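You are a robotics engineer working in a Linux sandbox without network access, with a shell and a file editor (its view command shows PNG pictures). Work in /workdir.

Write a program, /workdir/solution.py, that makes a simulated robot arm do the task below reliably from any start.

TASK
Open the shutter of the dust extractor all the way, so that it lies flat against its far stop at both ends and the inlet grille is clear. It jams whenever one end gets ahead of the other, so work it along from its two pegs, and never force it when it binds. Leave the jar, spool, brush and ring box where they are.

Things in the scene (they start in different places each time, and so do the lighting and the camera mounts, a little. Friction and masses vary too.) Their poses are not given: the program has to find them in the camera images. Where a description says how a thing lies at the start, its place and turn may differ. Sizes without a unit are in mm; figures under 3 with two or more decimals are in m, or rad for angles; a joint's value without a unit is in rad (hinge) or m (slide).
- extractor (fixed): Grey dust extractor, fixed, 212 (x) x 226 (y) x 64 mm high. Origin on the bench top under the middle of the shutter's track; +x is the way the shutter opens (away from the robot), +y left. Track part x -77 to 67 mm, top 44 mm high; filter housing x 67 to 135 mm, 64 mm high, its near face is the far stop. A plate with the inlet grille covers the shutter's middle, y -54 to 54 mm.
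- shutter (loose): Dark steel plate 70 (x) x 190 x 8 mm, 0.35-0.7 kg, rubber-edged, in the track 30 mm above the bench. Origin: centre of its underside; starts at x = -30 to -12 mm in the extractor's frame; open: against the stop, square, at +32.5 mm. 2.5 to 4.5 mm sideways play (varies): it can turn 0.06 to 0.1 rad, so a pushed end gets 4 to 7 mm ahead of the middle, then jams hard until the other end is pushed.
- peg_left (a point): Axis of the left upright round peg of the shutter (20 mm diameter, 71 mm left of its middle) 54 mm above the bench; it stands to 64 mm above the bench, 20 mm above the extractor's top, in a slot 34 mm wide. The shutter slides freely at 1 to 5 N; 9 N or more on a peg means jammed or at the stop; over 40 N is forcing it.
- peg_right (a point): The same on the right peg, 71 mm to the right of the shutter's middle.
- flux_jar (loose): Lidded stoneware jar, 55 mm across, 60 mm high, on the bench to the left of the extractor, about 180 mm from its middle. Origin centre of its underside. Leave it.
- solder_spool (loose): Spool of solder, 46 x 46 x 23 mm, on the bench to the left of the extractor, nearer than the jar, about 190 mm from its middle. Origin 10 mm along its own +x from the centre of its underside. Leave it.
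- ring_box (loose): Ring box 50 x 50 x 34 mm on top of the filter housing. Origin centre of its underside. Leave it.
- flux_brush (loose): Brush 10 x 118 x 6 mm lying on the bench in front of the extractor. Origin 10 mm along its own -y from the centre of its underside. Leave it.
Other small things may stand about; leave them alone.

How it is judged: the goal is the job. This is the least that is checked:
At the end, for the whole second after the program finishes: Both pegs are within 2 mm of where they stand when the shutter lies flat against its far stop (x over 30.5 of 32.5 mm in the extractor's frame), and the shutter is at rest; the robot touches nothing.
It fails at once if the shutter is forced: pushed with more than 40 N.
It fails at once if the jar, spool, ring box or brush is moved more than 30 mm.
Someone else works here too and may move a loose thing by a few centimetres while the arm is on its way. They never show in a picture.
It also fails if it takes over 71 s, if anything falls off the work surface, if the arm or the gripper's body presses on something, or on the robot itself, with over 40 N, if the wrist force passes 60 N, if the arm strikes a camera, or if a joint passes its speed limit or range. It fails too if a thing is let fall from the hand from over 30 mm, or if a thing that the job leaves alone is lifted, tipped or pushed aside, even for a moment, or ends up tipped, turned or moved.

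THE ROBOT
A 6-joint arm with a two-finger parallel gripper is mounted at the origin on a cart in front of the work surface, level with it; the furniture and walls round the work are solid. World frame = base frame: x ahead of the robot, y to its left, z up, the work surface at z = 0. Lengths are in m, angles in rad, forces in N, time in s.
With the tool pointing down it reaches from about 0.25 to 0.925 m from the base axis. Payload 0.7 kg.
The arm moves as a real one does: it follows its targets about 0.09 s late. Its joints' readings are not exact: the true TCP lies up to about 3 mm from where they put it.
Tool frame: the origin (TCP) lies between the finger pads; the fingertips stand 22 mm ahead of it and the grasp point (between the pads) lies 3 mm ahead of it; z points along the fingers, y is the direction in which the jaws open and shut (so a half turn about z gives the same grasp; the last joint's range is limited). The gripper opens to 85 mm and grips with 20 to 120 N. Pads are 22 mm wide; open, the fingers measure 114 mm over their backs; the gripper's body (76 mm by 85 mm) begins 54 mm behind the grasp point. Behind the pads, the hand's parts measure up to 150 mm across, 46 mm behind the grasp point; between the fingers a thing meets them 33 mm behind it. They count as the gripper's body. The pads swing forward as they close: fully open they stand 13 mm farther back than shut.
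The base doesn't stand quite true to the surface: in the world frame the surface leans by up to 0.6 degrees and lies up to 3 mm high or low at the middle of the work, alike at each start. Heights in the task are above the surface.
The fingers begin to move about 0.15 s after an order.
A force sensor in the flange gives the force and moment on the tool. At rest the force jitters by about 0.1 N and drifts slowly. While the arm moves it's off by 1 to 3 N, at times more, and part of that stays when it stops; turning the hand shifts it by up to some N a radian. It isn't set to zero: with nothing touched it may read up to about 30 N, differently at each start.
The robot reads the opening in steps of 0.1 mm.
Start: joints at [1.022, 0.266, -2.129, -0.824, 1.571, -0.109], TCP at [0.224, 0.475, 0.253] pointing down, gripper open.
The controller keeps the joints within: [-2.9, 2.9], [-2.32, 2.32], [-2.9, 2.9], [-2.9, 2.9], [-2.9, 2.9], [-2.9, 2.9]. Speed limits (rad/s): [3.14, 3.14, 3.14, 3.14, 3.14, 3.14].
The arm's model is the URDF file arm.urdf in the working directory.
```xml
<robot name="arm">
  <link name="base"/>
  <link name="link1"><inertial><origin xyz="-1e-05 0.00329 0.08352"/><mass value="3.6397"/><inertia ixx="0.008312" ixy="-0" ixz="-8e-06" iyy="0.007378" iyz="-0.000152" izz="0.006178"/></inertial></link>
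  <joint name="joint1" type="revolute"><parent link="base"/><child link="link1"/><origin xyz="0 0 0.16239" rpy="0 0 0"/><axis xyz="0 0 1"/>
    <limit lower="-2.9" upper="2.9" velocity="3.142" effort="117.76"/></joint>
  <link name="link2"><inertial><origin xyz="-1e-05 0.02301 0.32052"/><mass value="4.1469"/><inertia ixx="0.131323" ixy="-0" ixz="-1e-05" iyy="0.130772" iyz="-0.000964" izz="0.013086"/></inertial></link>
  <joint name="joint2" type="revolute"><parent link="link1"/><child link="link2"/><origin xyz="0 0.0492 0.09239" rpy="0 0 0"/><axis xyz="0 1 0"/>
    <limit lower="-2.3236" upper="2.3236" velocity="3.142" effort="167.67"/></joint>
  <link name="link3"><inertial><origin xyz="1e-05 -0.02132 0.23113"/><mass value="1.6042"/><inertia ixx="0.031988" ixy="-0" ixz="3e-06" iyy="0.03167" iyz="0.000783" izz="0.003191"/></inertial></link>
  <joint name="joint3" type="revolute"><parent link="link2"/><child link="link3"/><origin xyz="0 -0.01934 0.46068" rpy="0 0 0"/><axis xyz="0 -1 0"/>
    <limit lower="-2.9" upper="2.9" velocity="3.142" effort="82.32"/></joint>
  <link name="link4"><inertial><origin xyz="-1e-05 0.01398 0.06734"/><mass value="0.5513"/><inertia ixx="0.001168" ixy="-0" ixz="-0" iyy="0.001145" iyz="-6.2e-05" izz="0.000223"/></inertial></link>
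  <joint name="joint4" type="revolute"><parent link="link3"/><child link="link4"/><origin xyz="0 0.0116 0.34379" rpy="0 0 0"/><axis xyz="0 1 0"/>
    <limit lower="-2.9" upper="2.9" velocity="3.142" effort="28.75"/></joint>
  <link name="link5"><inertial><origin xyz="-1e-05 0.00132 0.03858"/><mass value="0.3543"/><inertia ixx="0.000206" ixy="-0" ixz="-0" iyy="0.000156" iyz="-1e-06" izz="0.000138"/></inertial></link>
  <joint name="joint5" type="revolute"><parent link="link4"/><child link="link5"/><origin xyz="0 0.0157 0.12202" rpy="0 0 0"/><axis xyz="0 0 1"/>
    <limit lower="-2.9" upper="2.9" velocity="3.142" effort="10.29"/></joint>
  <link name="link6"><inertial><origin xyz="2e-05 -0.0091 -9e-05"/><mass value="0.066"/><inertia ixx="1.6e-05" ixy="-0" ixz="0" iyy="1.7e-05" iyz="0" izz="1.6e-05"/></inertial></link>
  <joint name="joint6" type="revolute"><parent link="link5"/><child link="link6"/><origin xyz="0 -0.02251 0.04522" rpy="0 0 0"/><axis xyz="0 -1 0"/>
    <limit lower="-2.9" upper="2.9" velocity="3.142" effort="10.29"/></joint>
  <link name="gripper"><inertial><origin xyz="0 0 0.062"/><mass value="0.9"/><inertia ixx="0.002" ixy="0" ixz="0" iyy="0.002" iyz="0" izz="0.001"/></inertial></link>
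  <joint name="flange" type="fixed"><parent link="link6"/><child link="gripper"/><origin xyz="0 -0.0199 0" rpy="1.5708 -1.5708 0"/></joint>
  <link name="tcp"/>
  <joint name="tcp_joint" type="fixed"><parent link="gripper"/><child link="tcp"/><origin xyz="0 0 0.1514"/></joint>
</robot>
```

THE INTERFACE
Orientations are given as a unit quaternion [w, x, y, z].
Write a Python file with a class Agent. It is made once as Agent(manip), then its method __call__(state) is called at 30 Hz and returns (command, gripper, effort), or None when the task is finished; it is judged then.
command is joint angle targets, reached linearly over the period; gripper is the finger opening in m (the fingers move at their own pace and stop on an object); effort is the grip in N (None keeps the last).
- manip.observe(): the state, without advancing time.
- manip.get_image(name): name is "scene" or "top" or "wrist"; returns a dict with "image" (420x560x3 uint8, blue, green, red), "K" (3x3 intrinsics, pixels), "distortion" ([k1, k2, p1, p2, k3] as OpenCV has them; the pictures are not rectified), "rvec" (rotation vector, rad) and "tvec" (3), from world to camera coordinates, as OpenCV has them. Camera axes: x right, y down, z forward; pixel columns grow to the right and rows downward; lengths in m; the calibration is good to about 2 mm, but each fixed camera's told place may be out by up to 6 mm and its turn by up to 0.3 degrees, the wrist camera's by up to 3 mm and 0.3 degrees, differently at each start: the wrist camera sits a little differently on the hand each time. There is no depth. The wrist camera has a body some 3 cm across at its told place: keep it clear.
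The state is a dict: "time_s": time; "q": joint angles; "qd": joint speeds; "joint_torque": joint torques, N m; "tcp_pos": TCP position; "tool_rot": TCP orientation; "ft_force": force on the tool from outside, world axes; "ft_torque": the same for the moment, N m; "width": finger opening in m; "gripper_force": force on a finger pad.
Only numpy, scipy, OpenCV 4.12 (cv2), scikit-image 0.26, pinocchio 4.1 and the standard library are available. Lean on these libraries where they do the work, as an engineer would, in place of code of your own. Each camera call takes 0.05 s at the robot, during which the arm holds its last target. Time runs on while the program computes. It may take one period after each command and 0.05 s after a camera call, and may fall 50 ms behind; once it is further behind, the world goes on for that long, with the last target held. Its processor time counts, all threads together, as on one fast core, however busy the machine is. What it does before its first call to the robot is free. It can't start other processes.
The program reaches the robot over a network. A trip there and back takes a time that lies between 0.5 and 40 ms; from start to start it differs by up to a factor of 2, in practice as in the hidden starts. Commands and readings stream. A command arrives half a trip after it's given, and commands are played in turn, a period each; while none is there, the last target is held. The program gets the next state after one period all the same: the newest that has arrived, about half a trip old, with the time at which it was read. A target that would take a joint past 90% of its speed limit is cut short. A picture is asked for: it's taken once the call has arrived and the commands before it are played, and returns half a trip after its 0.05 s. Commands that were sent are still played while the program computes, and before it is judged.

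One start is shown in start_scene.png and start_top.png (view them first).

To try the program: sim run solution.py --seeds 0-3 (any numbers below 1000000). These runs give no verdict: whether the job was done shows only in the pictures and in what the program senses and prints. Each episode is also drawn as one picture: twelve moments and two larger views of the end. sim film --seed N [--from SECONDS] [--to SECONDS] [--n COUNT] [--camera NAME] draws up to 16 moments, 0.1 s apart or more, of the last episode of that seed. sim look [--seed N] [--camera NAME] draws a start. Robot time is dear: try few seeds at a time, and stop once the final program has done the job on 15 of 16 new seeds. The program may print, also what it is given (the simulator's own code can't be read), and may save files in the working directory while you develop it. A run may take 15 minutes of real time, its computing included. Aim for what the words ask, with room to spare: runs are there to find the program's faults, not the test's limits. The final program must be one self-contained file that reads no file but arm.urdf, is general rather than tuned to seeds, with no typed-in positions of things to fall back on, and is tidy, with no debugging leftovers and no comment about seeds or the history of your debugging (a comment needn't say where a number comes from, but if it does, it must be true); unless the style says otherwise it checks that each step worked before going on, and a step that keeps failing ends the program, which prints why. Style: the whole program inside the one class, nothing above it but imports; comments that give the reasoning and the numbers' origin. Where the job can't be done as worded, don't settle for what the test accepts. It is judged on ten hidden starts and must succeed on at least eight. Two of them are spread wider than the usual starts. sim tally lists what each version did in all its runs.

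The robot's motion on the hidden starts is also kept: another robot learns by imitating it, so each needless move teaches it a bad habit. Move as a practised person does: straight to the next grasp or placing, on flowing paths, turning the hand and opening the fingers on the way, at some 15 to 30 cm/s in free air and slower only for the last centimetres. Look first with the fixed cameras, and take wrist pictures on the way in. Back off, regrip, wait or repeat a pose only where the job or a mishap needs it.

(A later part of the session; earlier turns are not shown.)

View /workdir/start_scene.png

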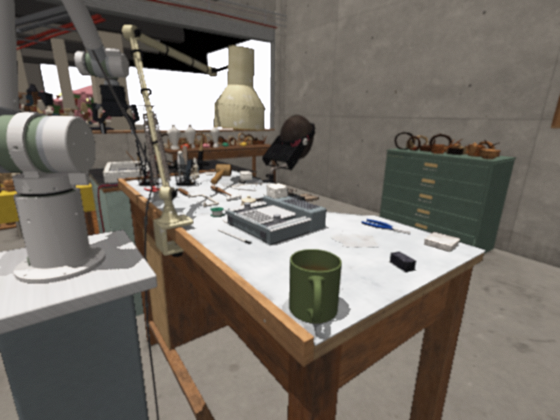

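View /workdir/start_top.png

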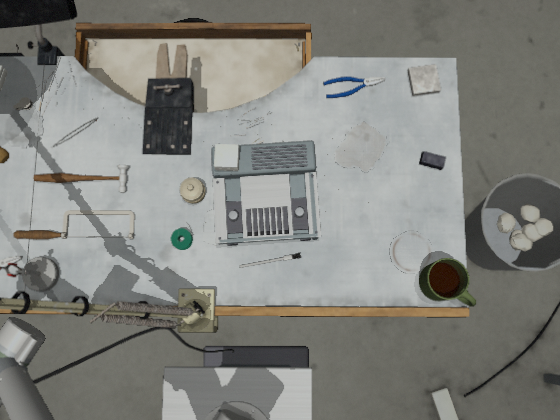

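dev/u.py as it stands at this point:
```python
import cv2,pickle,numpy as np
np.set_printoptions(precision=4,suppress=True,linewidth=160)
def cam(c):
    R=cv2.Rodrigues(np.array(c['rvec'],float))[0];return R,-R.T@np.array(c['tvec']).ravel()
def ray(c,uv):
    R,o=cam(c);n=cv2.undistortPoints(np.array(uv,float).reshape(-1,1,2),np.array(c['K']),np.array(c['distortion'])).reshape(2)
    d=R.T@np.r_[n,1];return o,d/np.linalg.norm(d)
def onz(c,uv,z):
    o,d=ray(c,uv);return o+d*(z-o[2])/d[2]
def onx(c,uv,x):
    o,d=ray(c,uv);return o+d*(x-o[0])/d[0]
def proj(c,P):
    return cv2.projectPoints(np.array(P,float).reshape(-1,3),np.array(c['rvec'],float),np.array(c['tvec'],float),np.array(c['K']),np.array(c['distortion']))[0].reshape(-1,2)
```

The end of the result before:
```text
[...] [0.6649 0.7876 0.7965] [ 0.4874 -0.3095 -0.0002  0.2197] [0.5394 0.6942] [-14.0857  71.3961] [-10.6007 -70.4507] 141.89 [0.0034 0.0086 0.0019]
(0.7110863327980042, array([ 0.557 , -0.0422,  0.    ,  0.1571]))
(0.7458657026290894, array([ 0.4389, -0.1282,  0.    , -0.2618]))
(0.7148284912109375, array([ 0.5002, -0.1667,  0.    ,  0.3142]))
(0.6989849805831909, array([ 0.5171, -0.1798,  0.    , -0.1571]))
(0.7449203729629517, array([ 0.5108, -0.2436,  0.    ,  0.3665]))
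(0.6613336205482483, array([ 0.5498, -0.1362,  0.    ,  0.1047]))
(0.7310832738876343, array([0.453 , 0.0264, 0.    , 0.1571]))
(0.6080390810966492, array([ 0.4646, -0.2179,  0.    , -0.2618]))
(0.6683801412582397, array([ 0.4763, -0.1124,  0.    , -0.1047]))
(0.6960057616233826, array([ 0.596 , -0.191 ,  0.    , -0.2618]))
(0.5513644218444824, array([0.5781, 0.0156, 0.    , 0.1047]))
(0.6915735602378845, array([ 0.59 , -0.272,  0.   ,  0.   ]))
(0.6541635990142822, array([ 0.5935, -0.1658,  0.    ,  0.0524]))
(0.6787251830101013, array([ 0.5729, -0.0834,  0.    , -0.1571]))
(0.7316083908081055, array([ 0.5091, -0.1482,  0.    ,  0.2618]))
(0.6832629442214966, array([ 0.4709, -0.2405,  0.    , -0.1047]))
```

```bash
cd /workdir; (cat dev/core.py; cat dev/vis.py; cat <<'E'
import pickle
from scipy.optimize import least_squares
class Agent(Core):
    TOP=.044;PEG_TOP=.064;PEG_R=.01;PEG_Y=.071;PLATE_Y=.0535;RAIL_Y=.088;GRILLE_X=-.005;GRILLE_PITCH=.01315
    def __call__(self,state):
        r=super().__call__(state)
        self.log.append(np.r_[state['time_s'],self.p,state['tcp_pos'],state['ft_force']])
        return r
    log=[]
    def run(self):
        self.p=np.array(self.state['tcp_pos']);self.yaw=1.131
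        s,pose=self.find_extractor(self.view(self.manip.get_image('top')))
        W=lambda *a:self.frame(pose).act(np.array(a))
        loc=lambda p:self.frame(pose).actInv(np.array(p))
        L=[]
        def look(first=False):
            c=self.manip.get_image('wrist');w=self.view(c);p=pose
            if first:
                p=self.match(w,p,.024,.002,(-.07,.06,.1))[1]
            p=self.fit_edges(w,p,.005)[1];s,p=self.fit_edges(w,p,.002)
            a,b=self.find_peg(w,p,1),self.find_peg(w,p,-1);L.append((c,self.state))
            print('look %.1f'%self.state['time_s'],np.round([s,a[0],b[0]],2),np.round(p,4),np.round(a[1]*1e3,1),np.round(b[1]*1e3,1))
            return p,{1:a[1],-1:b[1]}
        g=W(-.06,0,.16)
        yield from self.glide([(.11,.26,.38),(.13,.13,.42),(.24,-.01,.37),g+(-.04,0,.08),g],pose[3],.28)
        pose,pegs=look(True)
        for _ in range(8): yield self.q
        pose,pegs=look(True)
        yaw=pose[3]
        yield from self.glide([W(-.06,0,.078)],yaw,.15)
        for _ in range(8): yield self.q
        f0=np.array(self.state['ft_force'])
        while self.state['ft_force'][2]-f0[2]<2 and loc(self.p)[2]>.055:
            yield self.ik(self.p-(0,0,.005*self.DT),yaw)
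        print('touch tcp z',loc(self.state['tcp_pos'])[2])
        Z=.074
        yield from self.glide([W(-.06,0,Z)],yaw,.15)
        side=1 if pegs[1][0]<pegs[-1][0] else -1;stops=0
        for k in range(14):
            yield from self.glide([W(pegs[side][0]-.026,side*.05,Z),W(pegs[side][0]-.026,pegs[side][1],Z)],yaw,.15)
            for _ in range(5): yield self.q
            f0=np.array(self.state['ft_force']);ex=W(1,0,0)-W(0,0,0);F=[]
            while True:
                f=-(self.state['ft_force']-f0)@ex;F.append(f)
                if f>9 or loc(self.p)[0]>.02:break
                yield self.ik(self.p+ex*.012*self.DT,yaw)
            for _ in range(6):
                yield self.q;F.append(-(self.state['ft_force']-f0)@ex)
            x=loc(self.state['tcp_pos'])[0]
            print('push',side,'peg by tcp %.1f cmd %.1f'%(x*1e3+21,loc(self.p)[0]*1e3+21),'F',np.round(F[:-14:3],1).tolist(),np.round(F[-14:],1).tolist())
            yield from self.glide([W(x-.025,side*.071,Z),W(x-.025,side*.04,Z),W(x-.025,-.02,Z+.015)],yaw,.15)
            for _ in range(3): yield self.q
            _,pegs=look();side=-side
            stops+=min(pegs[1][0],pegs[-1][0])>.03
            if stops==2 or self.state['time_s']>62:break
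        pickle.dump((pose,L,np.array(self.log)),open(f'dev/p2_{int(-pose[1]*100)}.pkl','wb'))
E
) > dev/exp.py; sim run dev/exp.py --seeds 0-1
```

```text
seed 0: ran (33.77 s)
  peaks (forces smoothed over 0.04 s; joint_speed as a share of its limit): {'wrist_N': 15.27, 'joint_speed': 0.48}
  printed:
    look 4.2 [0.92 0.74 0.55] [ 0.4869 -0.3092 -0.0022  0.224 ] [-14.2  71.2] [-10.9 -69.5]
    look 4.5 [0.94 0.75 0.53] [ 0.4869 -0.3092 -0.0021  0.2242] [-14.2  71.2] [-10.8 -69.5]
    touch tcp z 0.06626579436197454
    push 1 peg by tcp 2.9 cmd 4.4 F [0.0, 0.1, -0.2, 0.1, -0.2, -0.4, 0.2, 0.7, 0.6, 1.1, 0.4, 1.2, 1.2, 1.0, 1.6, 1.4, 1.6, 3.4] [4.1, 4.7, 5.6, 6.1, 7.2, 8.0, 8.7, 9.8, 10.8, 11.4, 11.5, 11.4, 11.7, 11.6]
    look 12.3 [0.79 0.46 0.46] [ 0.4875 -0.3097 -0.0008  0.2249] [ 0.4 70.4] [-11.3 -68.3]
    push -1 peg by tcp 15.7 cmd 17.3 F [0.0, 0.3, 0.6, 0.9, 0.8, 0.9, 0.5, 3.1, 2.7, 1.7, 1.6, 1.9, 2.0, 1.8, 2.0, 2.0, 2.0, 2.0, 2.3, 2.5, 2.7, 1.8, 2.3, 2.1, 2.3, 1.4] [2.4, 3.2, 4.3, 5.4, 6.3, 7.3, 8.1, 9.0, 9.9, 10.5, 10.6, 10.7, 10.6, 10.5]
    look 16.9 [0.74 0.45 0.42] [ 4.877e-01 -3.098e-01 -4.000e-04  2.238e-01] [ 1.8 70.4] [ 13.8 -69. ]
    push 1 peg by tcp 28.7 cmd 30.0 F [0.0, 0.1, 0.6, 0.3, 0.8, 0.6, 0.6, 3.6, 3.3, 1.3, 1.6, 1.4, 1.6, 1.9, 1.5, 1.3, 1.1, 1.4, 1.6, 1.8, 1.9, 1.7, 2.0, 1.7, 1.5, 2.2] [3.1, 3.6, 4.6, 5.4, 6.3, 7.5, 8.6, 9.3, 10.2, 10.6, 10.8, 11.0, 11.0, 11.1]
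    look 22.0 [0.72 0.44 0.45] [ 4.878e-01 -3.098e-01 -3.000e-04  2.251e-01] [26.1 70.2] [ 14.4 -68.5]
    push -1 peg by tcp 34.7 cmd 36.6 F [0.0, 0.3, 0.8, 0.4, 0.8, 0.5, 1.0, 3.9, 2.7, 2.1, 1.5, 1.4, 1.8, 1.7, 1.4, 1.7, 2.3, 1.9, 2.5, 2.8, 2.3] [2.3, 2.4, 2.1, 2.3, 3.5, 6.4, 8.3, 9.9, 11.2, 12.2, 12.4, 12.4, 12.6, 12.4]
    look 26.1 [0.7  0.39 0.44] [ 0.4878 -0.3097 -0.      0.2262] [26.6 71.6] [ 32.6 -68.3]
    push 1 peg by tcp 35.6 cmd 37.2 F [0.0, -0.4, -0.4, -0.1, 0.2, 0.3, 0.4, 1.6, 1.7, 1.3, 1.8] [1.9, 1.6, 1.4, 1.6, 1.5, 5.8, 7.4, 9.3, 10.6, 11.2, 11.1, 11.2, 11.2, 11.3]
    look 29.7 [0.73 0.41 0.39] [ 4.877e-01 -3.098e-01 -1.000e-04  2.260e-01] [33.1 70.5] [ 32.2 -69.7]
    push -1 peg by tcp 35.3 cmd 37.6 F [0.0, -0.1, 0.4, -0.2, 0.6, 0.4, 0.2] [0.3, 0.0, 0.8, 0.9, 1.5, 6.2, 8.3, 9.8, 11.4, 12.4, 12.6, 12.7, 12.7, 12.8]
    look 32.4 [0.69 0.41 0.41] [ 0.4878 -0.3098 -0.      0.2257] [32.8 70.8] [ 33.3 -69.3]
seed 1: ran (38.82 s)
  peaks (forces smoothed over 0.04 s; joint_speed as a share of its limit): {'wrist_N': 20.23, 'joint_speed': 0.48}
  printed:
    look 3.7 [1.   0.64 0.42] [ 0.4626 -0.1716 -0.0012 -0.1272] [-28.2  71.3] [-29.5 -70.5]
    look 4.0 [0.99 0.66 0.43] [ 0.4626 -0.1716 -0.0012 -0.1269] [-28.2  71.3] [-29.4 -70.4]
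    touch tcp z 0.06636418662834029
    push -1 peg by tcp -11.5 cmd -10.0 F [0.0, 0.3, 0.3, 0.8, 0.4, 0.7, 0.0, 1.9, 1.7, 1.6, 1.3, 1.2, 1.7, 2.0, 1.7, 1.6, 1.4, 2.2] [4.2, 5.0, 5.7, 6.8, 7.6, 8.3, 9.0, 10.3, 11.2, 11.7, 12.0, 11.8, 12.0, 11.8]
    look 11.7 [0.9  0.41 0.4 ] [ 0.4632 -0.1719 -0.0009 -0.1266] [-27.4  71.3] [-13.4 -70.3]
    push 1 peg by tcp 2.1 cmd 3.6 F [0.0, -0.1, -0.4, 0.1, 0.0, -0.1, -0.2, 0.7, 6.3, 3.1, 1.2, 0.9, 1.1, 0.9, 1.1, 0.9, 1.4, 1.5, 1.1, 1.1, 1.0, 1.3, 1.9, 1.4, 1.4, 1.3, 1.3, 1.6] [2.9, 3.8, 4.7, 5.4, 6.5, 7.3, 8.3, 9.1, 9.6, 10.1, 10.4, 10.5, 10.6, 10.4]
    look 17.0 [0.88 0.41 0.4 ] [ 0.4631 -0.1719 -0.0009 -0.1275] [-1. 71.] [-13.4 -70.5]
    push -1 peg by tcp 17.5 cmd 18.8 F [0.0, 0.2, 0.4, 0.0, 0.1, 0.2, 0.1, 4.6, 1.9, 1.2, 1.6, 1.7, 1.5, 1.5, 1.7, 1.2, 1.0, 1.4, 1.6, 2.3, 1.7, 1.9, 2.0, 2.1, 2.2, 1.9, 1.7, 1.8, 2.3] [3.7, 4.6, 5.5, 6.4, 7.2, 8.1, 8.8, 10.0, 10.7, 11.1, 11.1, 11.2, 11.3, 11.3]
    look 21.9 [0.87 0.4  0.39] [ 0.4632 -0.1719 -0.0008 -0.1287] [-1.2 70.7] [ 15.8 -70.3]
    push 1 peg by tcp 31.8 cmd 33.4 F [0.0, 0.1, -0.2, 0.3, 0.4, 0.3, 0.6, 0.6, 0.4, 0.5, 5.3, 2.7, 1.7, 1.4, 1.4, 1.4, 1.5, 1.6, 1.4, 1.7, 1.5, 1.4, 1.2, 1.9, 2.5, 2.1, 2.1, 1.5, 1.6, 1.4, 2.5] [3.7, 4.3, 5.4, 6.5, 7.4, 7.9, 8.8, 9.6, 10.5, 11.0, 11.3, 11.5, 11.4, 11.5]
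    look 27.5 [0.76 0.41 0.39] [ 0.4631 -0.1719 -0.0006 -0.1259] [29.7 71. ] [ 16.  -70.4]
    push -1 peg by tcp 34.7 cmd 36.2 F [0.0, 0.6, 0.5, 0.8, 1.0, 0.8, 0.8, 4.2, 2.2, 2.1, 2.5, 2.0, 1.7, 1.5, 2.1, 2.1, 2.0, 2.0, 2.1] [2.1, 2.0, 1.9, 2.2, 2.4, 4.0, 7.3, 9.6, 11.6, 13.1, 13.6, 13.7, 13.6, 13.5]
    look 31.4 [0.81 0.36 0.4 ] [ 0.463  -0.1719 -0.0006 -0.1284] [29.4 73.2] [ 33.3 -68.5]
    push 1 peg by tcp 35.4 cmd 37.2 F [0.0, 0.1, -0.0, -0.1, -0.4, 0.5, 0.6, 1.4, 1.2] [1.4, 1.5, 1.4, 1.0, 1.6, 5.1, 7.3, 9.6, 11.5, 12.8, 13.1, 13.0, 13.3, 13.1]
    look 34.9 [0.79 0.36 0.4 ] [ 0.463  -0.1719 -0.0006 -0.1287] [33.1 73. ] [ 32.5 -68.7]
    push -1 peg by tcp 35.0 cmd 37.1 F [0.0, 0.4, 0.5, 0.5, 0.5, 0.8] [0.6, 1.0, 1.7, 1.7, 1.6, 6.2, 8.9, 11.3, 13.2, 14.8, 15.1, 15.2, 15.5, 15.3]
    look 37.5 [0.81 0.35 0.41] [ 0.463  -0.1719 -0.0006 -0.1281] [33.1 73.8] [ 33.6 -67.7]
seed 0 drawn, picture: /workdir/pics/film_8_0.png
seed 1 drawn, picture: /workdir/pics/film_8_1.png
2 run
```

```bash
cd /workdir/dev; ls p2*; python -c "
from u import *
r=[];pl=[]
for f in ('p2_30','p2_17'):
  pose,L,log=pickle.load(open(f+'.pkl','rb'))
  r.append(np.hstack([L[i][0]['image'] for i in (0,3,-1)]))
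  im=np.full((300,1680,3),255,np.uint8);c,s=np.cos(pose[3]),np.sin(pose[3])
  F=log[:,7:10]-log[0,7:10];F=np.c_[-(F[:,0]*c+F[:,1]*s),-F[:,0]*s+F[:,1]*c,F[:,2]]
  for v in range(-5,20,5):cv2.line(im,(0,220-v*12),(1680,220-v*12),(200,200,200))
  for i,col in enumerate([(0,0,255),(0,160,0),(255,0,0)]):cv2.polylines(im,[np.c_[log[:,0]*43,220-F[:,i]*12].astype(np.int32)],False,col)
  r.append(im)
cv2.imwrite('/tmp/a.png',np.vstack(r))
d=pickle.load(open('p0_3.pkl','rb'))
for z in (.09,.1,.11,.12):print(z,proj(d['scene'],onz(d['top'],(450,284),z)))
print(cv2.imwrite('/tmp/b.png',d['scene']['image']))
"
```

View /tmp/a.png

```text
p2_17.pkl
p2_30.pkl
0.09 [[316.252 246.029]]
0.1 [[314.7997 240.0767]]
0.11 [[313.3421 234.1004]]
0.12 [[311.879  228.0997]]
True
```

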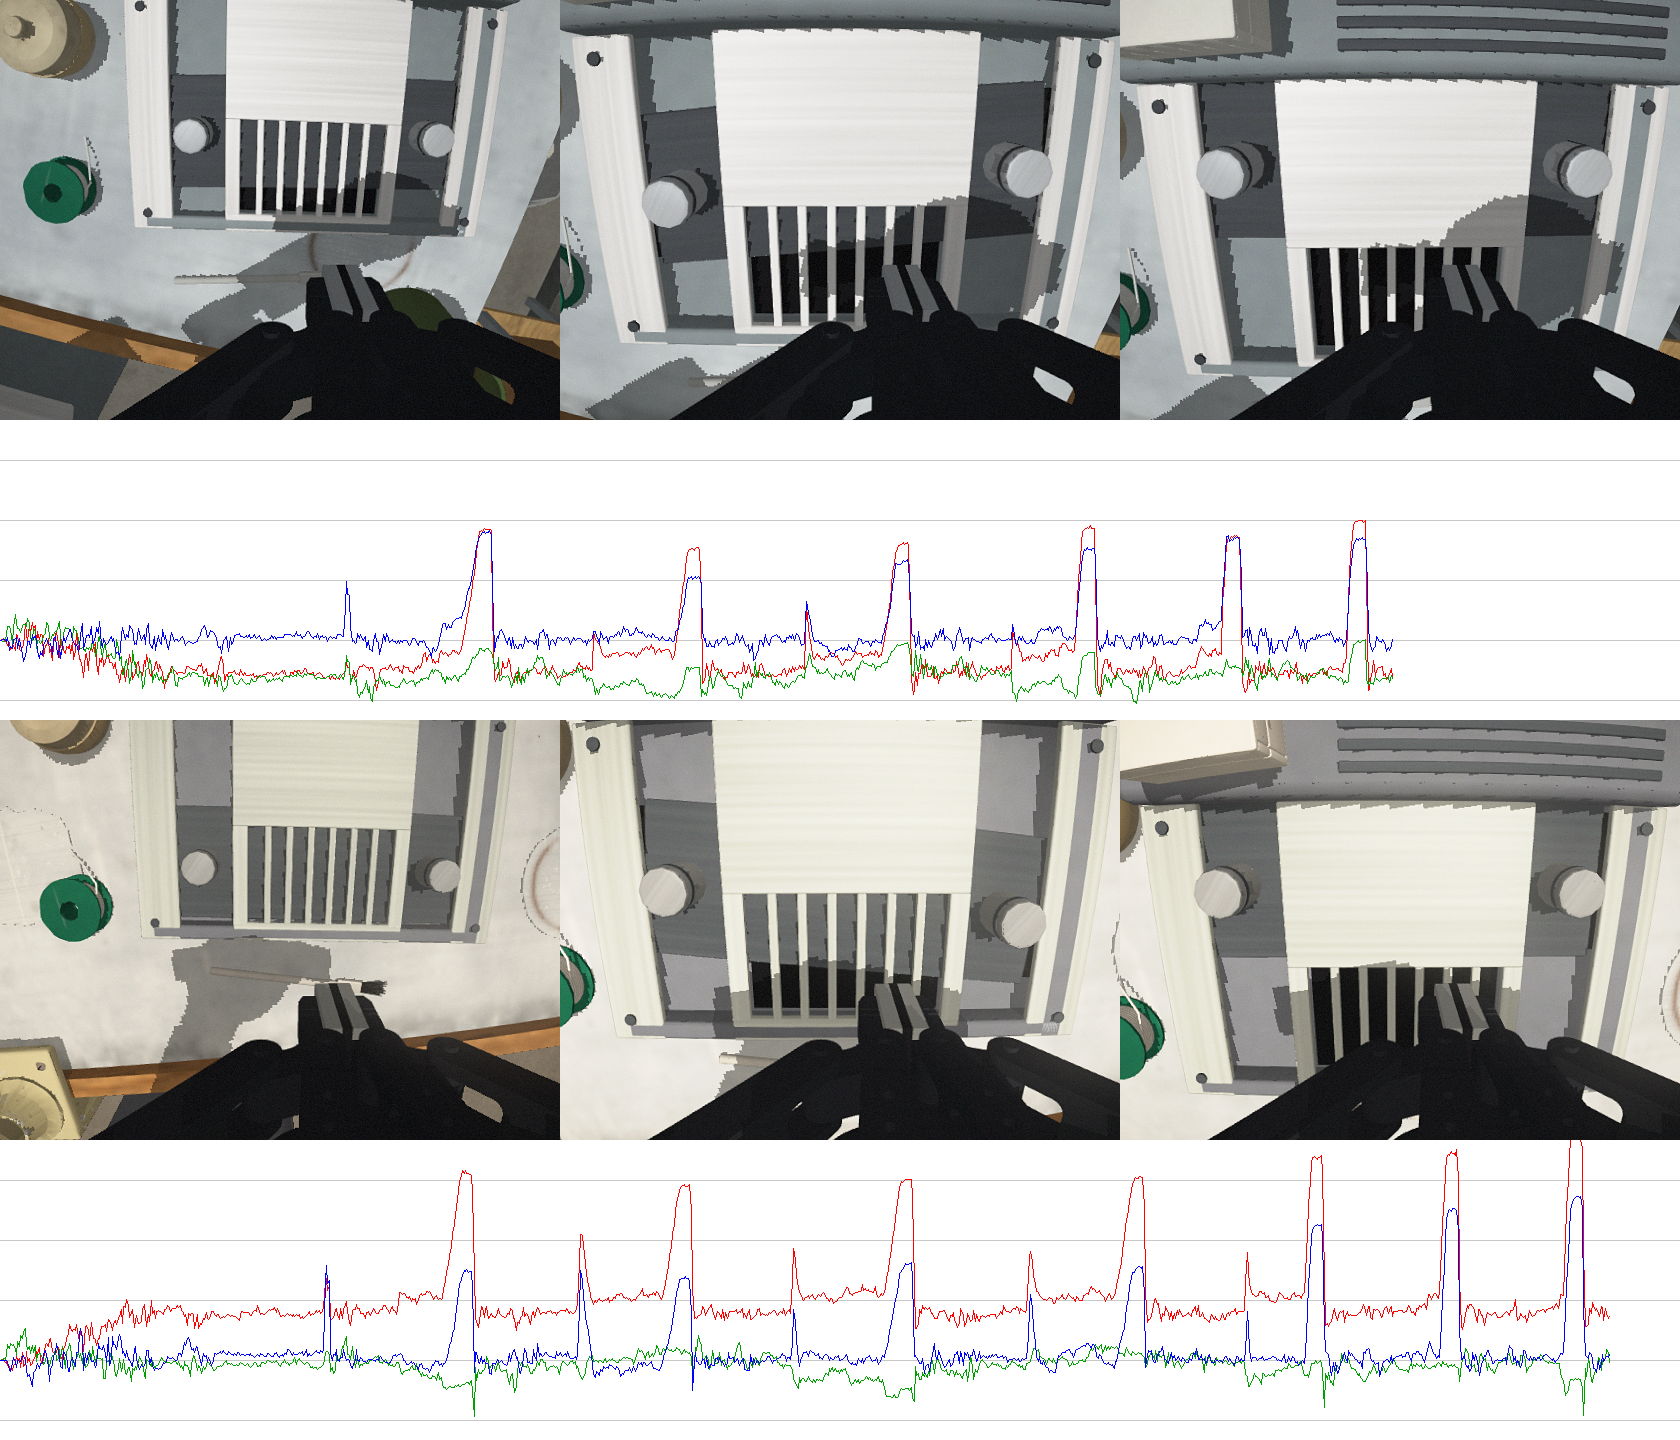

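```bash
cd /workdir; cat > solution.py <<'E'
import cv2
import numpy as np
import pinocchio as pin
from scipy.interpolate import BSpline
from scipy.optimize import least_squares


class Agent:
    """Opens the dust extractor's shutter by pushing its two pegs in turn.

    The top camera finds the extractor; a wrist picture on the way in gives its exact pose and
    the pegs. The pegs are farther apart than the hand opens, so the closed fingertips push one
    peg until the shutter binds, skim across the top to the other, and so on until both ends
    lie at the stop. A last wrist picture, taken as the hand comes away, checks the result.

    Lengths are in m. A pose is (x, y, z, yaw) of the extractor's frame in the world.
    A side is +1 (left peg) or -1 (right peg).
    """

    DT = 1 / 30

    # The extractor in its own frame, from the task's description.
    TOP = 0.044
    PEG_TOP = 0.064
    PEG_Y = 0.071
    PEG_R = 0.010
    RAIL_Y = 0.088  # outer edge of a peg's 34 mm slot
    OPEN_X = 0.0325  # the pegs with the shutter flat against the stop
    LEAST_LEAD = 0.0085  # one peg leads the other by at least 0.06 rad x 142 mm before it jams
    # Measured in wrist pictures.
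    PLATE_Y = 0.0535  # side edge of the middle plate as it shows
    GRILLE_X = -0.0055  # far end of the grille's seven openings
    GRILLE_PITCH = 0.01315

    # The hand pushes with the narrow side of its two closed pads: that is flat, the finger
    # joints cannot give that way, and the wrist camera then looks at the pegs from ahead.
    OPENING = 0.001  # shut, but the pads do not press on each other
    REACH = 0.011 + PEG_R  # TCP to the axis of a touched peg: half a pad plus the peg's radius
    # The fingertips, 22 mm below the TCP, run 8 mm over the top and 12 mm down the peg, so
    # they can cross from peg to peg without lifting.
    PUSH_Z = TOP + 0.008 + 0.022
    GAP = 0.006  # left behind a peg when lining up: the wrist camera may be 4 mm out
    LANDING_X = -0.062  # the TCP comes down here, behind a peg even if the shutter is slid fully shut

    # Forces in N. The task gives 1 to 5 for sliding, 9 for binding and 40 for forcing.
    BINDS = 9.0
    FREEING = 15.0  # allowed while the pushed peg still trails: undoing a jam gave peaks near 9
    BUMP = 12.0  # in free air; well above the sensor's 1 to 3 N error in motion

    # Speeds in m/s. Arm and stop together yield about 5 N/mm (measured) and the arm halts some
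    # 0.13 s after a force is felt, so feeling for the bind at 15 mm/s adds 10 N at most.
    TRAVEL = 0.28
    CROSS = 0.22
    SLIDE = 0.045
    FEEL = 0.015
    ACCEL = 0.8  # m/s^2, along the path and across it

    # The bench lamp is clamped between the arm's start and the work. Triangulated from the
    # fixed cameras, its post leans from (0.26, 0.07, 0.08) to (0.26, 0.31, 0.57). These spline
    # control points draw the hand in and up so that it swings by between post and shoulder.
    ROUND_THE_LAMP = ((0.11, 0.26, 0.38), (0.13, 0.13, 0.42), (0.24, -0.01, 0.37))

    def __init__(self, manip):
        cv2.setNumThreads(1)
        self.manip = manip
        self.model = pin.buildModelFromUrdf("arm.urdf")
        self.data = self.model.createData()
        self.tcp = self.model.getFrameId("tcp")
        self.script = self.run()
        self.state = None
        self.pose = None
        self.q = self.position = self.yaw = None  # as last commanded
        self.speed = 0.0
        self.force_zero = None

    def __call__(self, state):
        self.state = state
        q = next(self.script, None)
        return None if q is None else (q, self.OPENING, 20.0)

    # ------------------------------------------------------------------ the job

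    def run(self):
        """The whole job, as a generator of joint targets."""
        self.take_over()
        self.force_zero = np.array(self.state["ft_force"])
        for _ in range(3):
            score, self.pose = self.find_extractor(self.view("top"))
            if score > 0.4:
                break
        else:
            print("Stopped: the top camera does not show the extractor.")
            return

        # From here, on the way down, the wrist camera sees the grille and both slots.
        lookout = self.to_world(-0.06, 0.0, 0.16)
        way_in = [*self.ROUND_THE_LAMP, lookout + (-0.03, 0.0, 0.08), lookout]
        if not (yield from self.glide(way_in, self.TRAVEL, end_speed=0.08)):
            print("Stopped: the hand touched something on its way to the extractor.")
            return

        for rounds_left in (3, 2, 1, 0):
            pegs = yield from self.survey()
            if pegs is None:
                print("Stopped: the wrist camera does not show the extractor's edges and both pegs.")
                return
            where = f"pegs at {pegs[1] * 1000:.1f} and {pegs[-1] * 1000:.1f} of {self.OPEN_X * 1000:.1f} mm"
            # The pictures place a peg to about half a millimetre.
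            if min(pegs.values()) > self.OPEN_X - 0.0012:
                print(f"Done: the shutter lies flat against its stop, {where}.")
                return
            if not rounds_left:
                print(f"Stopped: the shutter will not open without forcing it, {where}.")
                return
            trouble = yield from self.work_along(pegs)
            if trouble:
                print(f"Looking again: {trouble}.")
            if not (yield from self.withdraw()):
                print("Stopped: the hand touched something as it came away.")
                return

    def work_along(self, pegs):
        """Push the pegs in turn until neither goes farther. Returns what went wrong, if anything."""
        side = min(pegs, key=pegs.get)  # a push ends a fixed lead past the other peg: start with the trailing one
        x = pegs[side] - self.REACH - self.GAP
        y = side * self.PEG_Y
        landing = min(x - 0.008, self.LANDING_X)
        path = [(landing - 0.004, 0.0, self.to_local(self.position)[2] - 0.015),
                (landing - 0.004, y, self.PUSH_Z + 0.03), (landing, y, self.PUSH_Z), (x, y, self.PUSH_Z)]
        lead = self.LEAST_LEAD
        for stroke in range(16):  # the longest travel at the least lead takes about ten
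            if not (yield from self.glide([self.to_world(*p) for p in path], self.CROSS, end_speed=self.SLIDE)):
                return "the hand touched something while lining up with a peg"
            end = yield from self.push(side, pegs[-side], lead)
            if end is None:
                return "a push met no resistance"
            gain, ahead = end - pegs[side], end - pegs[-side]
            pegs[side] = end
            # A jam leaves one peg well ahead; only the stop halts both level. Squaring up
            # draws the other end back by about a sixth of the push, so it is flat only once a
            # push has hardly moved it.
            if stroke and gain < 0.0025 and abs(ahead) < 0.004:
                return None
            if stroke and gain < 0.001:
                return "the trailing end does not move"
            if stroke:
                lead = max(self.LEAST_LEAD, ahead)

            # Straight off this peg, across the top, and curving in behind the other one.
            side, y = -side, -y
            x = pegs[side] - self.REACH - self.GAP
            here = self.to_local(self.position)[0]
            path = [(px, py, self.PUSH_Z) for px, py in
                    ((here - 0.01, -y), (x - 0.002, -0.4 * y), (x - 0.004, 0.6 * y), (x - 0.004, y), (x, y))]
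        return "too many pushes"

    def push(self, side, other, lead):
        """Push a peg along its slot until the shutter binds or meets the stop; `other` is the
        other peg's x. Returns the peg's x as felt, or None if nothing resisted."""
        # Slow down where it should bind, and for the stop: a slanted shutter's corner meets it
        # up to 2.4 mm early, and the camera may be out too.
        feel_from = min(other + lead, self.OPEN_X - 0.004)
        x = self.to_local(self.position)[0]
        while x + self.REACH < self.OPEN_X + 0.01:
            peg = self.to_local(self.state["tcp_pos"])[0] + self.REACH
            # A peg that trails the other can be neither jammed forward nor at the stop.
            if self.felt() >= (self.FREEING if peg < other - 0.004 else self.BINDS):
                self.speed = 0.0
                return peg - 0.001  # fingers and rubber edge spring back about this much
            self.speed = self.SLIDE if x + self.REACH < feel_from else self.FEEL
            x += self.speed * self.DT
            yield self.command(self.to_world(x, side * self.PEG_Y, self.PUSH_Z), self.pose[3])
        self.speed = 0.0
        return None

    def withdraw(self):
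        """Back off the peg and rise toward the middle, until the wrist camera sees both slots."""
        x, y, z = self.to_local(self.position)
        path = [(x - 0.012, y, z), (x - 0.02, y, z + 0.03), (min(x, -0.015), np.clip(y, -0.02, 0.02), 0.13)]
        return (yield from self.glide([self.to_world(*p) for p in path], self.CROSS))

    def survey(self):
        """Update the pose from a wrist picture and return the pegs' x by side, or None."""
        for attempt in range(3):
            if attempt:  # a higher view takes in more and shifts the hand's shadow
                yield from self.glide([self.position + (0.0, 0.0, 0.03)], self.CROSS)
            view = self.view("wrist")
            _, pose = self.match(view, self.pose, 0.024, 0.002, (-0.07, 0.06, 0.1))
            _, pose = self.fit_edges(view, pose, 0.005)
            share, pose = self.fit_edges(view, pose, 0.002)
            (left_score, left), (right_score, right) = (self.find_peg(view, pose, side) for side in (1, -1))
            spacing = np.linalg.norm(left - right)  # an independent check of the fitted height
            if (share > 0.5 and min(left_score, right_score) > 0.3
                    and abs(spacing - 2 * self.PEG_Y) < 0.004 and abs(left[0] - right[0]) < 0.022):
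                self.pose = pose
                return {1: left[0], -1: right[0]}
        return None

    # ------------------------------------------------------------------ moving

    @staticmethod
    def frame(pose):
        return pin.SE3(pin.rpy.rpyToMatrix(0.0, 0.0, float(pose[3])), np.array(pose[:3], float))

    def to_world(self, x, y, z):
        return self.frame(self.pose).act(np.array([x, y, z]))

    def to_local(self, point):
        return self.frame(self.pose).actInv(np.array(point))

    def felt(self):
        """Size of the contact force. All of it counts: a push also loads the peg downward."""
        return np.linalg.norm(self.state["ft_force"] - self.force_zero)

    def take_over(self):
        """Go on from where the arm really is."""
        self.q = np.array(self.state["q"])
        pin.framesForwardKinematics(self.model, self.data, self.q)
        tool = self.data.oMf[self.tcp]
        self.position = tool.translation.copy()
        self.yaw = np.arctan2(tool.rotation[1, 0], tool.rotation[0, 0])
        self.speed = 0.0

    def command(self, position, yaw):
        """Joint targets for the tool pointing down at `position`, by Newton steps from the last ones."""
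        turn = pin.rpy.rpyToMatrix(np.pi, 0.0, float(yaw))
        for _ in range(3):
            jacobian = pin.computeFrameJacobian(self.model, self.data, self.q, self.tcp, pin.LOCAL_WORLD_ALIGNED)
            tool = pin.updateFramePlacement(self.model, self.data, self.tcp)
            error = np.r_[position - tool.translation, pin.log3(turn @ tool.rotation.T)]
            self.q = self.q + np.linalg.solve(jacobian, error)
        self.position, self.yaw = position, yaw
        return self.q

    def glide(self, controls, top_speed, end_speed=0.0):
        """Follow a spline through free air, turning the hand to the track on the way.
        Returns False, with the arm halted, if the hand touches something."""
        controls = np.array([self.position, *controls])
        degree = min(3, len(controls) - 1)
        knots = np.r_[[0] * degree, np.linspace(0, 1, len(controls) - degree + 1), [1] * degree]
        spline = BSpline(knots, controls, degree)
        u = np.linspace(0, 1, 200)
        lengths = np.linalg.norm(np.diff(spline(u), axis=0), axis=1)
        along = np.r_[0, np.cumsum(lengths)]

        # The fastest speeds that keep within ACCEL in the bends, and when speeding up or braking.
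        tangent = spline(u, 1)
        bend = np.linalg.norm(np.cross(tangent, spline(u, 2)), axis=1) / np.linalg.norm(tangent, axis=1) ** 3
        squares = np.minimum(top_speed ** 2, self.ACCEL / (bend + 1e-9))
        squares[0], squares[-1] = self.speed ** 2, end_speed ** 2
        speeds = np.sqrt(np.min(squares + 2 * self.ACCEL * np.abs(along[:, None] - along), axis=1))
        times = np.r_[0, np.cumsum(2 * lengths / (speeds[1:] + speeds[:-1]))]

        start_yaw = self.yaw
        for t in np.linspace(0, times[-1], int(np.ceil(times[-1] / self.DT)) + 1)[1:]:
            s = np.interp(t, times, along)
            if s > 0.025:  # by now the lagging arm has left any peg it was pressing on
                if self.felt() > self.BUMP:
                    self.take_over()
                    yield self.q
                    return False
                # The sensor's offset wanders as the arm moves, so keep re-zeroing in free air.
                self.force_zero += 0.1 * (self.state["ft_force"] - self.force_zero)
            done = s / along[-1]
            yaw = start_yaw + (self.pose[3] - start_yaw) * done * done * (3 - 2 * done)
            yield self.command(spline(np.interp(s, along, u)), yaw)
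        self.speed = end_speed
        return True

    # ------------------------------------------------------------------ seeing

    def view(self, camera):
        """Take a picture, as a pinhole view: grey image, intrinsics, world-to-camera transform."""
        picture = self.manip.get_image(camera)
        grey = cv2.cvtColor(picture["image"], cv2.COLOR_BGR2GRAY)
        K = np.array(picture["K"], float)
        wide = K.copy()
        wide[:2, 2] += 30  # a border for what undistorting spreads outward
        maps = cv2.initUndistortRectifyMap(K, np.array(picture["distortion"], float), None, wide,
                                           (grey.shape[1] + 60, grey.shape[0] + 60), cv2.CV_16SC2)
        grey = cv2.remap(grey, *maps, cv2.INTER_LINEAR, borderMode=cv2.BORDER_REPLICATE)
        turn = cv2.Rodrigues(np.array(picture["rvec"], float))[0]
        return grey.astype(np.float32), wide, pin.SE3(turn, np.array(picture["tvec"], float).ravel())

    def plan_view(self, view, pose, height, xs, ys):
        """The level plane at `height` over the grid xs (rows), ys (columns) of the frame `pose`."""
        grey, K, camera = view
        grid = np.array([[0, xs[1] - xs[0], xs[0]], [ys[1] - ys[0], 0, ys[0]], [0, 0, height], [0, 0, 1]])
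        homography = K @ (camera * self.frame(pose)).homogeneous[:3] @ grid
        return cv2.warpPerspective(grey, homography, (len(ys), len(xs)), borderMode=cv2.BORDER_REPLICATE,
                                   flags=cv2.INTER_LINEAR | cv2.WARP_INVERSE_MAP)

    def slopes(self, view, pose, height, xs, ys):
        """Gradients of a plan view's log brightness, so that an edge is as strong in shade as in light."""
        return np.gradient(np.log(cv2.GaussianBlur(self.plan_view(view, pose, height, xs, ys), None, 1.0) + 10))

    def match(self, view, pose, span, cell, extent):
        """Slide a drawing of the extractor's top, cut to `extent` (x from, x to, half width),
        up to `span` from `pose`. Returns the best correlation and the pose that gives it."""
        xs = np.arange(extent[0], extent[1], cell)
        ys = np.arange(-extent[2], extent[2], cell)
        x, y = np.meshgrid(xs, np.abs(ys), indexing="ij")
        drawing = np.ones(x.shape, np.float32)  # light plate, rails and bench
        drawing[(x > 0.067) & (x < 0.135) & (y < 0.113)] = 0.4  # filter housing
        drawing[(x > -0.072) & (x < 0.067) & (y > self.PLATE_Y) & (y < self.RAIL_Y)] = 0.35  # slots
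        drawing[(x > -0.065) & (x < self.GRILLE_X) & (y < 0.045)] = 0.3  # grille
        n = round(span / cell)
        plan = self.plan_view(view, pose, self.TOP, xs[0] + cell * np.arange(-n, len(xs) + n),
                              ys[0] + cell * np.arange(-n, len(ys) + n))
        _, score, _, (j, i) = cv2.minMaxLoc(cv2.matchTemplate(plan, drawing, cv2.TM_CCOEFF_NORMED))
        return score, np.r_[self.frame(pose).act(cell * np.array([i - n, j - n, 0.0])), pose[3]]

    def find_extractor(self, view):
        """Search the bench ahead of the arm, at all turns at which the shutter opens away from the robot."""
        return max((self.match(view, (0.55, -0.1, 0.0, yaw), 0.36, 0.004, (-0.11, 0.17, 0.14))
                    for yaw in np.radians(np.arange(-48, 49, 3))), key=lambda found: found[0])

    def fit_edges(self, view, pose, reach):
        """Refine the pose, height included, on the edges of the slots and the grille's far end,
        sought within `reach`. Returns the share of edge points that fit, and the pose."""
        cell = 0.0005
        xs, ys = np.arange(-0.08, 0.08, cell), np.arange(-0.1, 0.1, cell)
        slopes = self.slopes(view, pose, self.TOP, xs, ys)
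        # Each mark: x, y, the axis across the edge, and the sense in which it gets lighter.
        marks = [(x, side * y, 1, side * sense) for x in np.arange(-0.055, 0.056, 0.005) for side in (1, -1)
                 for y, sense in ((self.PLATE_Y, -1), (self.RAIL_Y, 1))]
        marks += [(self.GRILLE_X, k * self.GRILLE_PITCH + dy, 0, 1)
                  for k in range(-3, 4) for dy in (-0.002, 0.0, 0.002)]
        steps = np.arange(-round(reach / cell), round(reach / cell) + 1)
        seen, axes, wanted = [], [], []
        for x, y, axis, sense in marks:
            index = [round((x - xs[0]) / cell), round((y - ys[0]) / cell)]
            index[axis] = index[axis] + steps
            profile = sense * slopes[axis][tuple(index)]
            k = profile.argmax()
            if 0 < k < len(steps) - 1 and profile[k] > 0.03:
                before, peak, after = profile[k - 1:k + 2]  # a parabola through these gives the sub-cell place
                point = [x, y, self.TOP]
                wanted.append(point[axis])
                point[axis] += cell * (steps[k] + 0.5 * (after - before) / (2 * peak - before - after + 1e-9))
                seen.append(point)
                axes.append(axis)
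        if axes.count(0) < 6 or axes.count(1) < 30:
            return 0.0, pose
        eye = view[2].inverse().translation
        rays = np.array(seen) @ self.frame(pose).rotation.T + pose[:3] - eye

        def misfit(trial):
            hits = eye + rays * (trial[2] + self.TOP - eye[2]) / rays[:, 2:]
            local = (hits - trial[:3]) @ self.frame(trial).rotation
            return local[np.arange(len(axes)), axes] - wanted

        fit = least_squares(misfit, pose, loss="soft_l1", f_scale=0.0003, x_scale=[1, 1, 1, 10], ftol=1e-4)
        return np.sum(np.abs(fit.fun) < 0.001) / len(marks), fit.x

    def find_peg(self, view, pose, side):
        """Find the light disc of a peg's top along its slot. Returns a score and its (x, y)."""
        cell = 0.0005
        xs = np.arange(-0.062, 0.054, cell)
        ys = side * self.PEG_Y + np.arange(-0.018, 0.018, cell)
        gx, gy = self.slopes(view, pose, self.PEG_TOP, xs, ys)
        # Strong edges count little more than fair ones, so a shadow cannot outvote a whole rim.
        strength = np.hypot(gx, gy) + 0.04
        n = round(0.012 / cell)
        u, v = np.mgrid[-n:n + 1, -n:n + 1] * cell
        radius = np.hypot(u, v) + 1e-9
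        # The rim's outer arc is left out: seen from the middle it lies over the light rail.
        rim = np.exp(-0.5 * ((radius - self.PEG_R) / 0.0005) ** 2) * (side * v < 0.3 * self.PEG_R)
        votes = sum(cv2.matchTemplate(g / strength, np.float32(-d / radius * rim / rim.sum()), cv2.TM_CCORR)
                    for g, d in ((gx, u), (gy, v)))
        _, score, _, (j, i) = cv2.minMaxLoc(votes)
        rows, columns = np.ogrid[:votes.shape[0], :votes.shape[1]]
        weights = np.maximum(votes - 0.8 * score, 1e-9) * (np.hypot(rows - i, columns - j) < 4)
        return score, np.array([np.average(xs[n:-n], weights=weights.sum(1)),
                                np.average(ys[n:-n], weights=weights.sum(0))])
E
cat > dev/t5.py <<'E'
import sys;sys.path[:0]=['dev','.']
from u import *
from solution import Agent
class M:
    def get_image(s,n):return s.c
m=M();A=Agent(m)
for f in ('p2_30','p2_17'):
  pose,L,log=pickle.load(open('dev/'+f+'.pkl','rb'))
  for c,st in L:
    m.c=c;w=A.view('wrist');s,p=A.match(w,pose,.024,.002,(-.07,.06,.1));_,p=A.fit_edges(w,p,.005);s2,p=A.fit_edges(w,p,.002)
    a,b=A.find_peg(w,p,1),A.find_peg(w,p,-1)
    print(np.r_[s,s2,a[0],b[0]].round(2),p,a[1]*1e3,b[1]*1e3,round(np.linalg.norm(a[1]-b[1])*1e3,1))
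E
python dev/t5.py
cat > dev/wrap.txt <<'E'

import pickle
Base=Agent
class Agent(Base):
    def __init__(s,m):
        s.pics=[];s.log=[];s.tag=None
        class M:
            def get_image(_,n):
                c=m.get_image(n);s.pics.append((n,c));return c
        super().__init__(M())
    def __call__(s,st):
        r=super().__call__(st)
        s.log.append(np.r_[st['time_s'],s.position,st['tcp_pos'],st['ft_force'],s.force_zero,s.felt()])
        if r is None:
            n='dev/r_%03d_%03d.pkl'%(s.pose[0]*1000,abs(s.pose[1])*1000);print(n)
            pickle.dump((s.pose,s.pics,np.array(s.log)),open(n,'wb'))
        return r
    def find_extractor(s,v):
        r=super().find_extractor(v);print('top %.2f'%r[0],r[1].round(3),'pegs',[round(Base.find_peg(s,v,r[1],k)[1][0]*1e3) for k in (1,-1)]);return r
    def fit_edges(s,v,p,reach):
        r=super().fit_edges(v,p,reach)
        if reach<.003:
            a,b=(Base.find_peg(s,v,r[1],k) for k in (1,-1))
            print('wrist %.2f'%r[0],r[1].round(4),'%.2f %.2f'%(a[0],b[0]),(a[1]*1e3).round(1),(b[1]*1e3).round(1))
        return r
    def push(s,side,o,l):
        n=len(s.log);e=yield from super().push(side,o,l)
        f=np.array(s.log[n:])[:,-1];print('  t=%.1f side %d end %s  free med %.1f early max %.1f'%(s.state['time_s'],side,e and round(e*1e3,1),np.median(f),f[:len(f)//2].max()))
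        return e
E
cat solution.py dev/wrap.txt > dev/dbg.py; sim run dev/dbg.py --seeds 2-4
```

```text
[0.75 0.94 0.8  0.79] [ 0.4874 -0.3091 -0.0021  0.2245] [-14.6676  72.1416] [-11.4475 -70.5516] 142.7
[0.75 0.93 0.8  0.78] [ 0.4874 -0.3091 -0.002   0.2241] [-14.649   72.0846] [-11.3192 -70.6186] 142.7
[0.75 0.79 0.78 0.76] [ 0.488  -0.3095 -0.0008  0.2247] [-0.1501 71.2171] [-11.9438 -70.1623] 141.9
[0.73 0.72 0.78 0.76] [ 0.4882 -0.3096 -0.0004  0.2238] [ 1.2252 71.1909] [ 13.237 -69.798] 141.5
[0.7  0.74 0.79 0.76] [ 0.4883 -0.3096 -0.0004  0.2252] [25.5593 71.0558] [ 13.8139 -69.8038] 141.3
[0.69 0.7  0.78 0.75] [ 0.4882 -0.3097 -0.0001  0.2259] [26.0964 71.7547] [ 32.0522 -69.2984] 141.2
[0.69 0.74 0.78 0.75] [ 0.4882 -0.3096 -0.0002  0.2261] [32.6591 71.1094] [ 31.731  -70.1442] 141.3
[0.68 0.7  0.78 0.75] [ 0.4882 -0.3097 -0.0001  0.2259] [32.3694 71.3314] [ 32.7783 -69.8737] 141.2
[0.82 1.   0.72 0.72] [ 0.4631 -0.1717 -0.0012 -0.1272] [-28.723   72.1754] [-30.002  -70.9679] 143.1
[0.82 0.99 0.74 0.73] [ 0.4631 -0.1717 -0.0012 -0.1269] [-28.6563  72.1545] [-29.9346 -70.9013] 143.1
[0.76 0.9  0.75 0.71] [ 0.4637 -0.1719 -0.0009 -0.1264] [-27.8565  71.845 ] [-13.9448 -70.4733] 143.0
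[0.75 0.88 0.73 0.71] [ 0.4636 -0.1719 -0.0009 -0.1277] [-0.6979 71.5528] [-13.8316 -70.6146] 142.8
[0.71 0.86 0.73 0.7 ] [ 0.4637 -0.1719 -0.0008 -0.1286] [ 1.2798 71.6153] [ 15.2411 -70.4676] 142.8
[0.7  0.79 0.74 0.7 ] [ 0.4636 -0.1719 -0.0006 -0.1263] [29.1418 71.3579] [ 15.55   -70.5329] 142.5
[0.69 0.81 0.74 0.7 ] [ 0.4635 -0.172  -0.0006 -0.1287] [29.1007 73.1721] [ 32.7824 -69.2167] 142.4
[0.69 0.83 0.73 0.7 ] [ 0.4635 -0.1719 -0.0007 -0.1276] [32.7428 73.1002] [ 31.8969 -69.3863] 142.5
[0.69 0.81 0.74 0.7 ] [ 0.4635 -0.172  -0.0006 -0.1285] [32.6511 73.569 ] [ 33.1189 -68.8403] 142.4
seed 2: ran (17.49 s)
  peaks (forces smoothed over 0.04 s; joint_speed as a share of its limit): {'wrist_N': 17.96, 'joint_speed': 0.47}
  printed:
    top 0.62 [ 0.555 -0.112  0.     0.052] pegs [-16, -14]
    wrist 0.98 [ 0.5494 -0.1133 -0.0022  0.0709] 0.78 0.77 [-17.8  72.1] [-18.3 -70.6]
      t=5.1 side -1 end -6.6  free med 0.9 early max 1.0
      t=6.7 side 1 end 1.6  free med 1.0 early max 1.0
      t=8.5 side -1 end 12.2  free med 1.4 early max 2.8
      t=10.1 side 1 end 20.9  free med 1.1 early max 1.8
      t=12.1 side -1 end 32.6  free med 1.3 early max 3.6
      t=13.8 side 1 end 34.2  free med 0.9 early max 2.4
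      t=15.4 side -1 end 34.6  free med 0.7 early max 1.0
    wrist 0.88 [ 0.5492 -0.1129 -0.0007  0.071 ] 0.76 0.77 [33.  71.9] [ 32.9 -70.3]
    Done: the shutter lies flat against its stop, pegs at 33.0 and 32.9 of 32.5 mm.
    dev/r_549_112.pkl
seed 3: ran (23.21 s)
  peaks (forces smoothed over 0.04 s; joint_speed as a share of its limit): {'wrist_N': 39.69, 'joint_speed': 0.48}
  printed:
    top 0.72 [ 0.487 -0.104  0.    -0.262] pegs [-24, -28]
    wrist 0.99 [ 4.877e-01 -9.700e-02 -4.000e-04 -2.819e-01] 0.80 0.79 [-27.6  71.9] [-27.9 -71.3]
      t=4.8 side -1 end -16.7  free med 2.4 early max 2.6
      t=6.7 side 1 end -6.1  free med 1.7 early max 3.4
      t=8.5 side -1 end 4.8  free med 1.7 early max 1.8
      t=10.1 side 1 end 14.5  free med 1.2 early max 2.2
      t=12.0 side -1 end 25.5  free med 1.5 early max 1.9
      t=13.8 side 1 end 31.8  free med 2.1 early max 4.2
      t=15.4 side -1 end 32.3  free med 1.4 early max 2.8
      t=16.9 side 1 end 32.6  free med 0.8 early max 1.3
    wrist 0.80 [ 4.986e-01 -1.003e-01  4.000e-04 -2.799e-01] 0.79 0.77 [21.8 73.3] [ 21.7 -69.1]
      t=19.1 side -1 end 21.2  free med 0.6 early max 0.9
      t=20.3 side 1 end 21.6  free med 1.1 early max 1.4
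    wrist 0.00 [ 4.967e-01 -9.980e-02  4.000e-04 -2.799e-01] 0.82 0.77 [23.7 73.6] [ 23.9 -68.9]
    wrist 0.00 [ 4.947e-01 -9.920e-02  4.000e-04 -2.799e-01] 0.81 0.78 [25.4 73.7] [ 25.6 -68.9]
    wrist 0.00 [ 4.947e-01 -9.920e-02  4.000e-04 -2.799e-01] 0.82 0.78 [25.3 73.6] [ 25.3 -69. ]
    Stopped: the wrist camera does not show the extractor's edges and both pegs.
    dev/r_498_100.pkl
seed 4: ran (17.32 s)
  peaks (forces smoothed over 0.04 s; joint_speed as a share of its limit): {'wrist_N': 17.47, 'joint_speed': 0.47}
  printed:
    top 0.70 [ 0.564 -0.067  0.     0.052] pegs [-19, -18]
    wrist 1.00 [ 0.572  -0.0678 -0.0038  0.0802] 0.80 0.77 [-19.9  72.4] [-20.2 -70.9]
      t=5.1 side -1 end -8.0  free med 1.5 early max 1.7
      t=7.1 side 1 end 4.1  free med 1.6 early max 2.5
      t=8.9 side -1 end 17.1  free med 1.8 early max 1.9
      t=10.7 side 1 end 29.1  free med 1.6 early max 3.2
      t=12.4 side -1 end 31.3  free med 1.3 early max 3.4
      t=13.8 side 1 end 32.0  free med 1.1 early max 1.3
      t=15.3 side -1 end 31.7  free med 0.6 early max 1.2
    wrist 0.96 [ 0.5722 -0.068  -0.003   0.0808] 0.79 0.75 [32.8 72.5] [ 33.  -70.2]
    Done: the shutter lies flat against its stop, pegs at 32.8 and 33.0 of 32.5 mm.
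    dev/r_572_067.pkl
seed 2 drawn, picture: /workdir/pics/film_11_2.png
seed 3 drawn, picture: /workdir/pics/film_11_3.png
seed 4 drawn, picture: /workdir/pics/film_11_4.png
3 run
```

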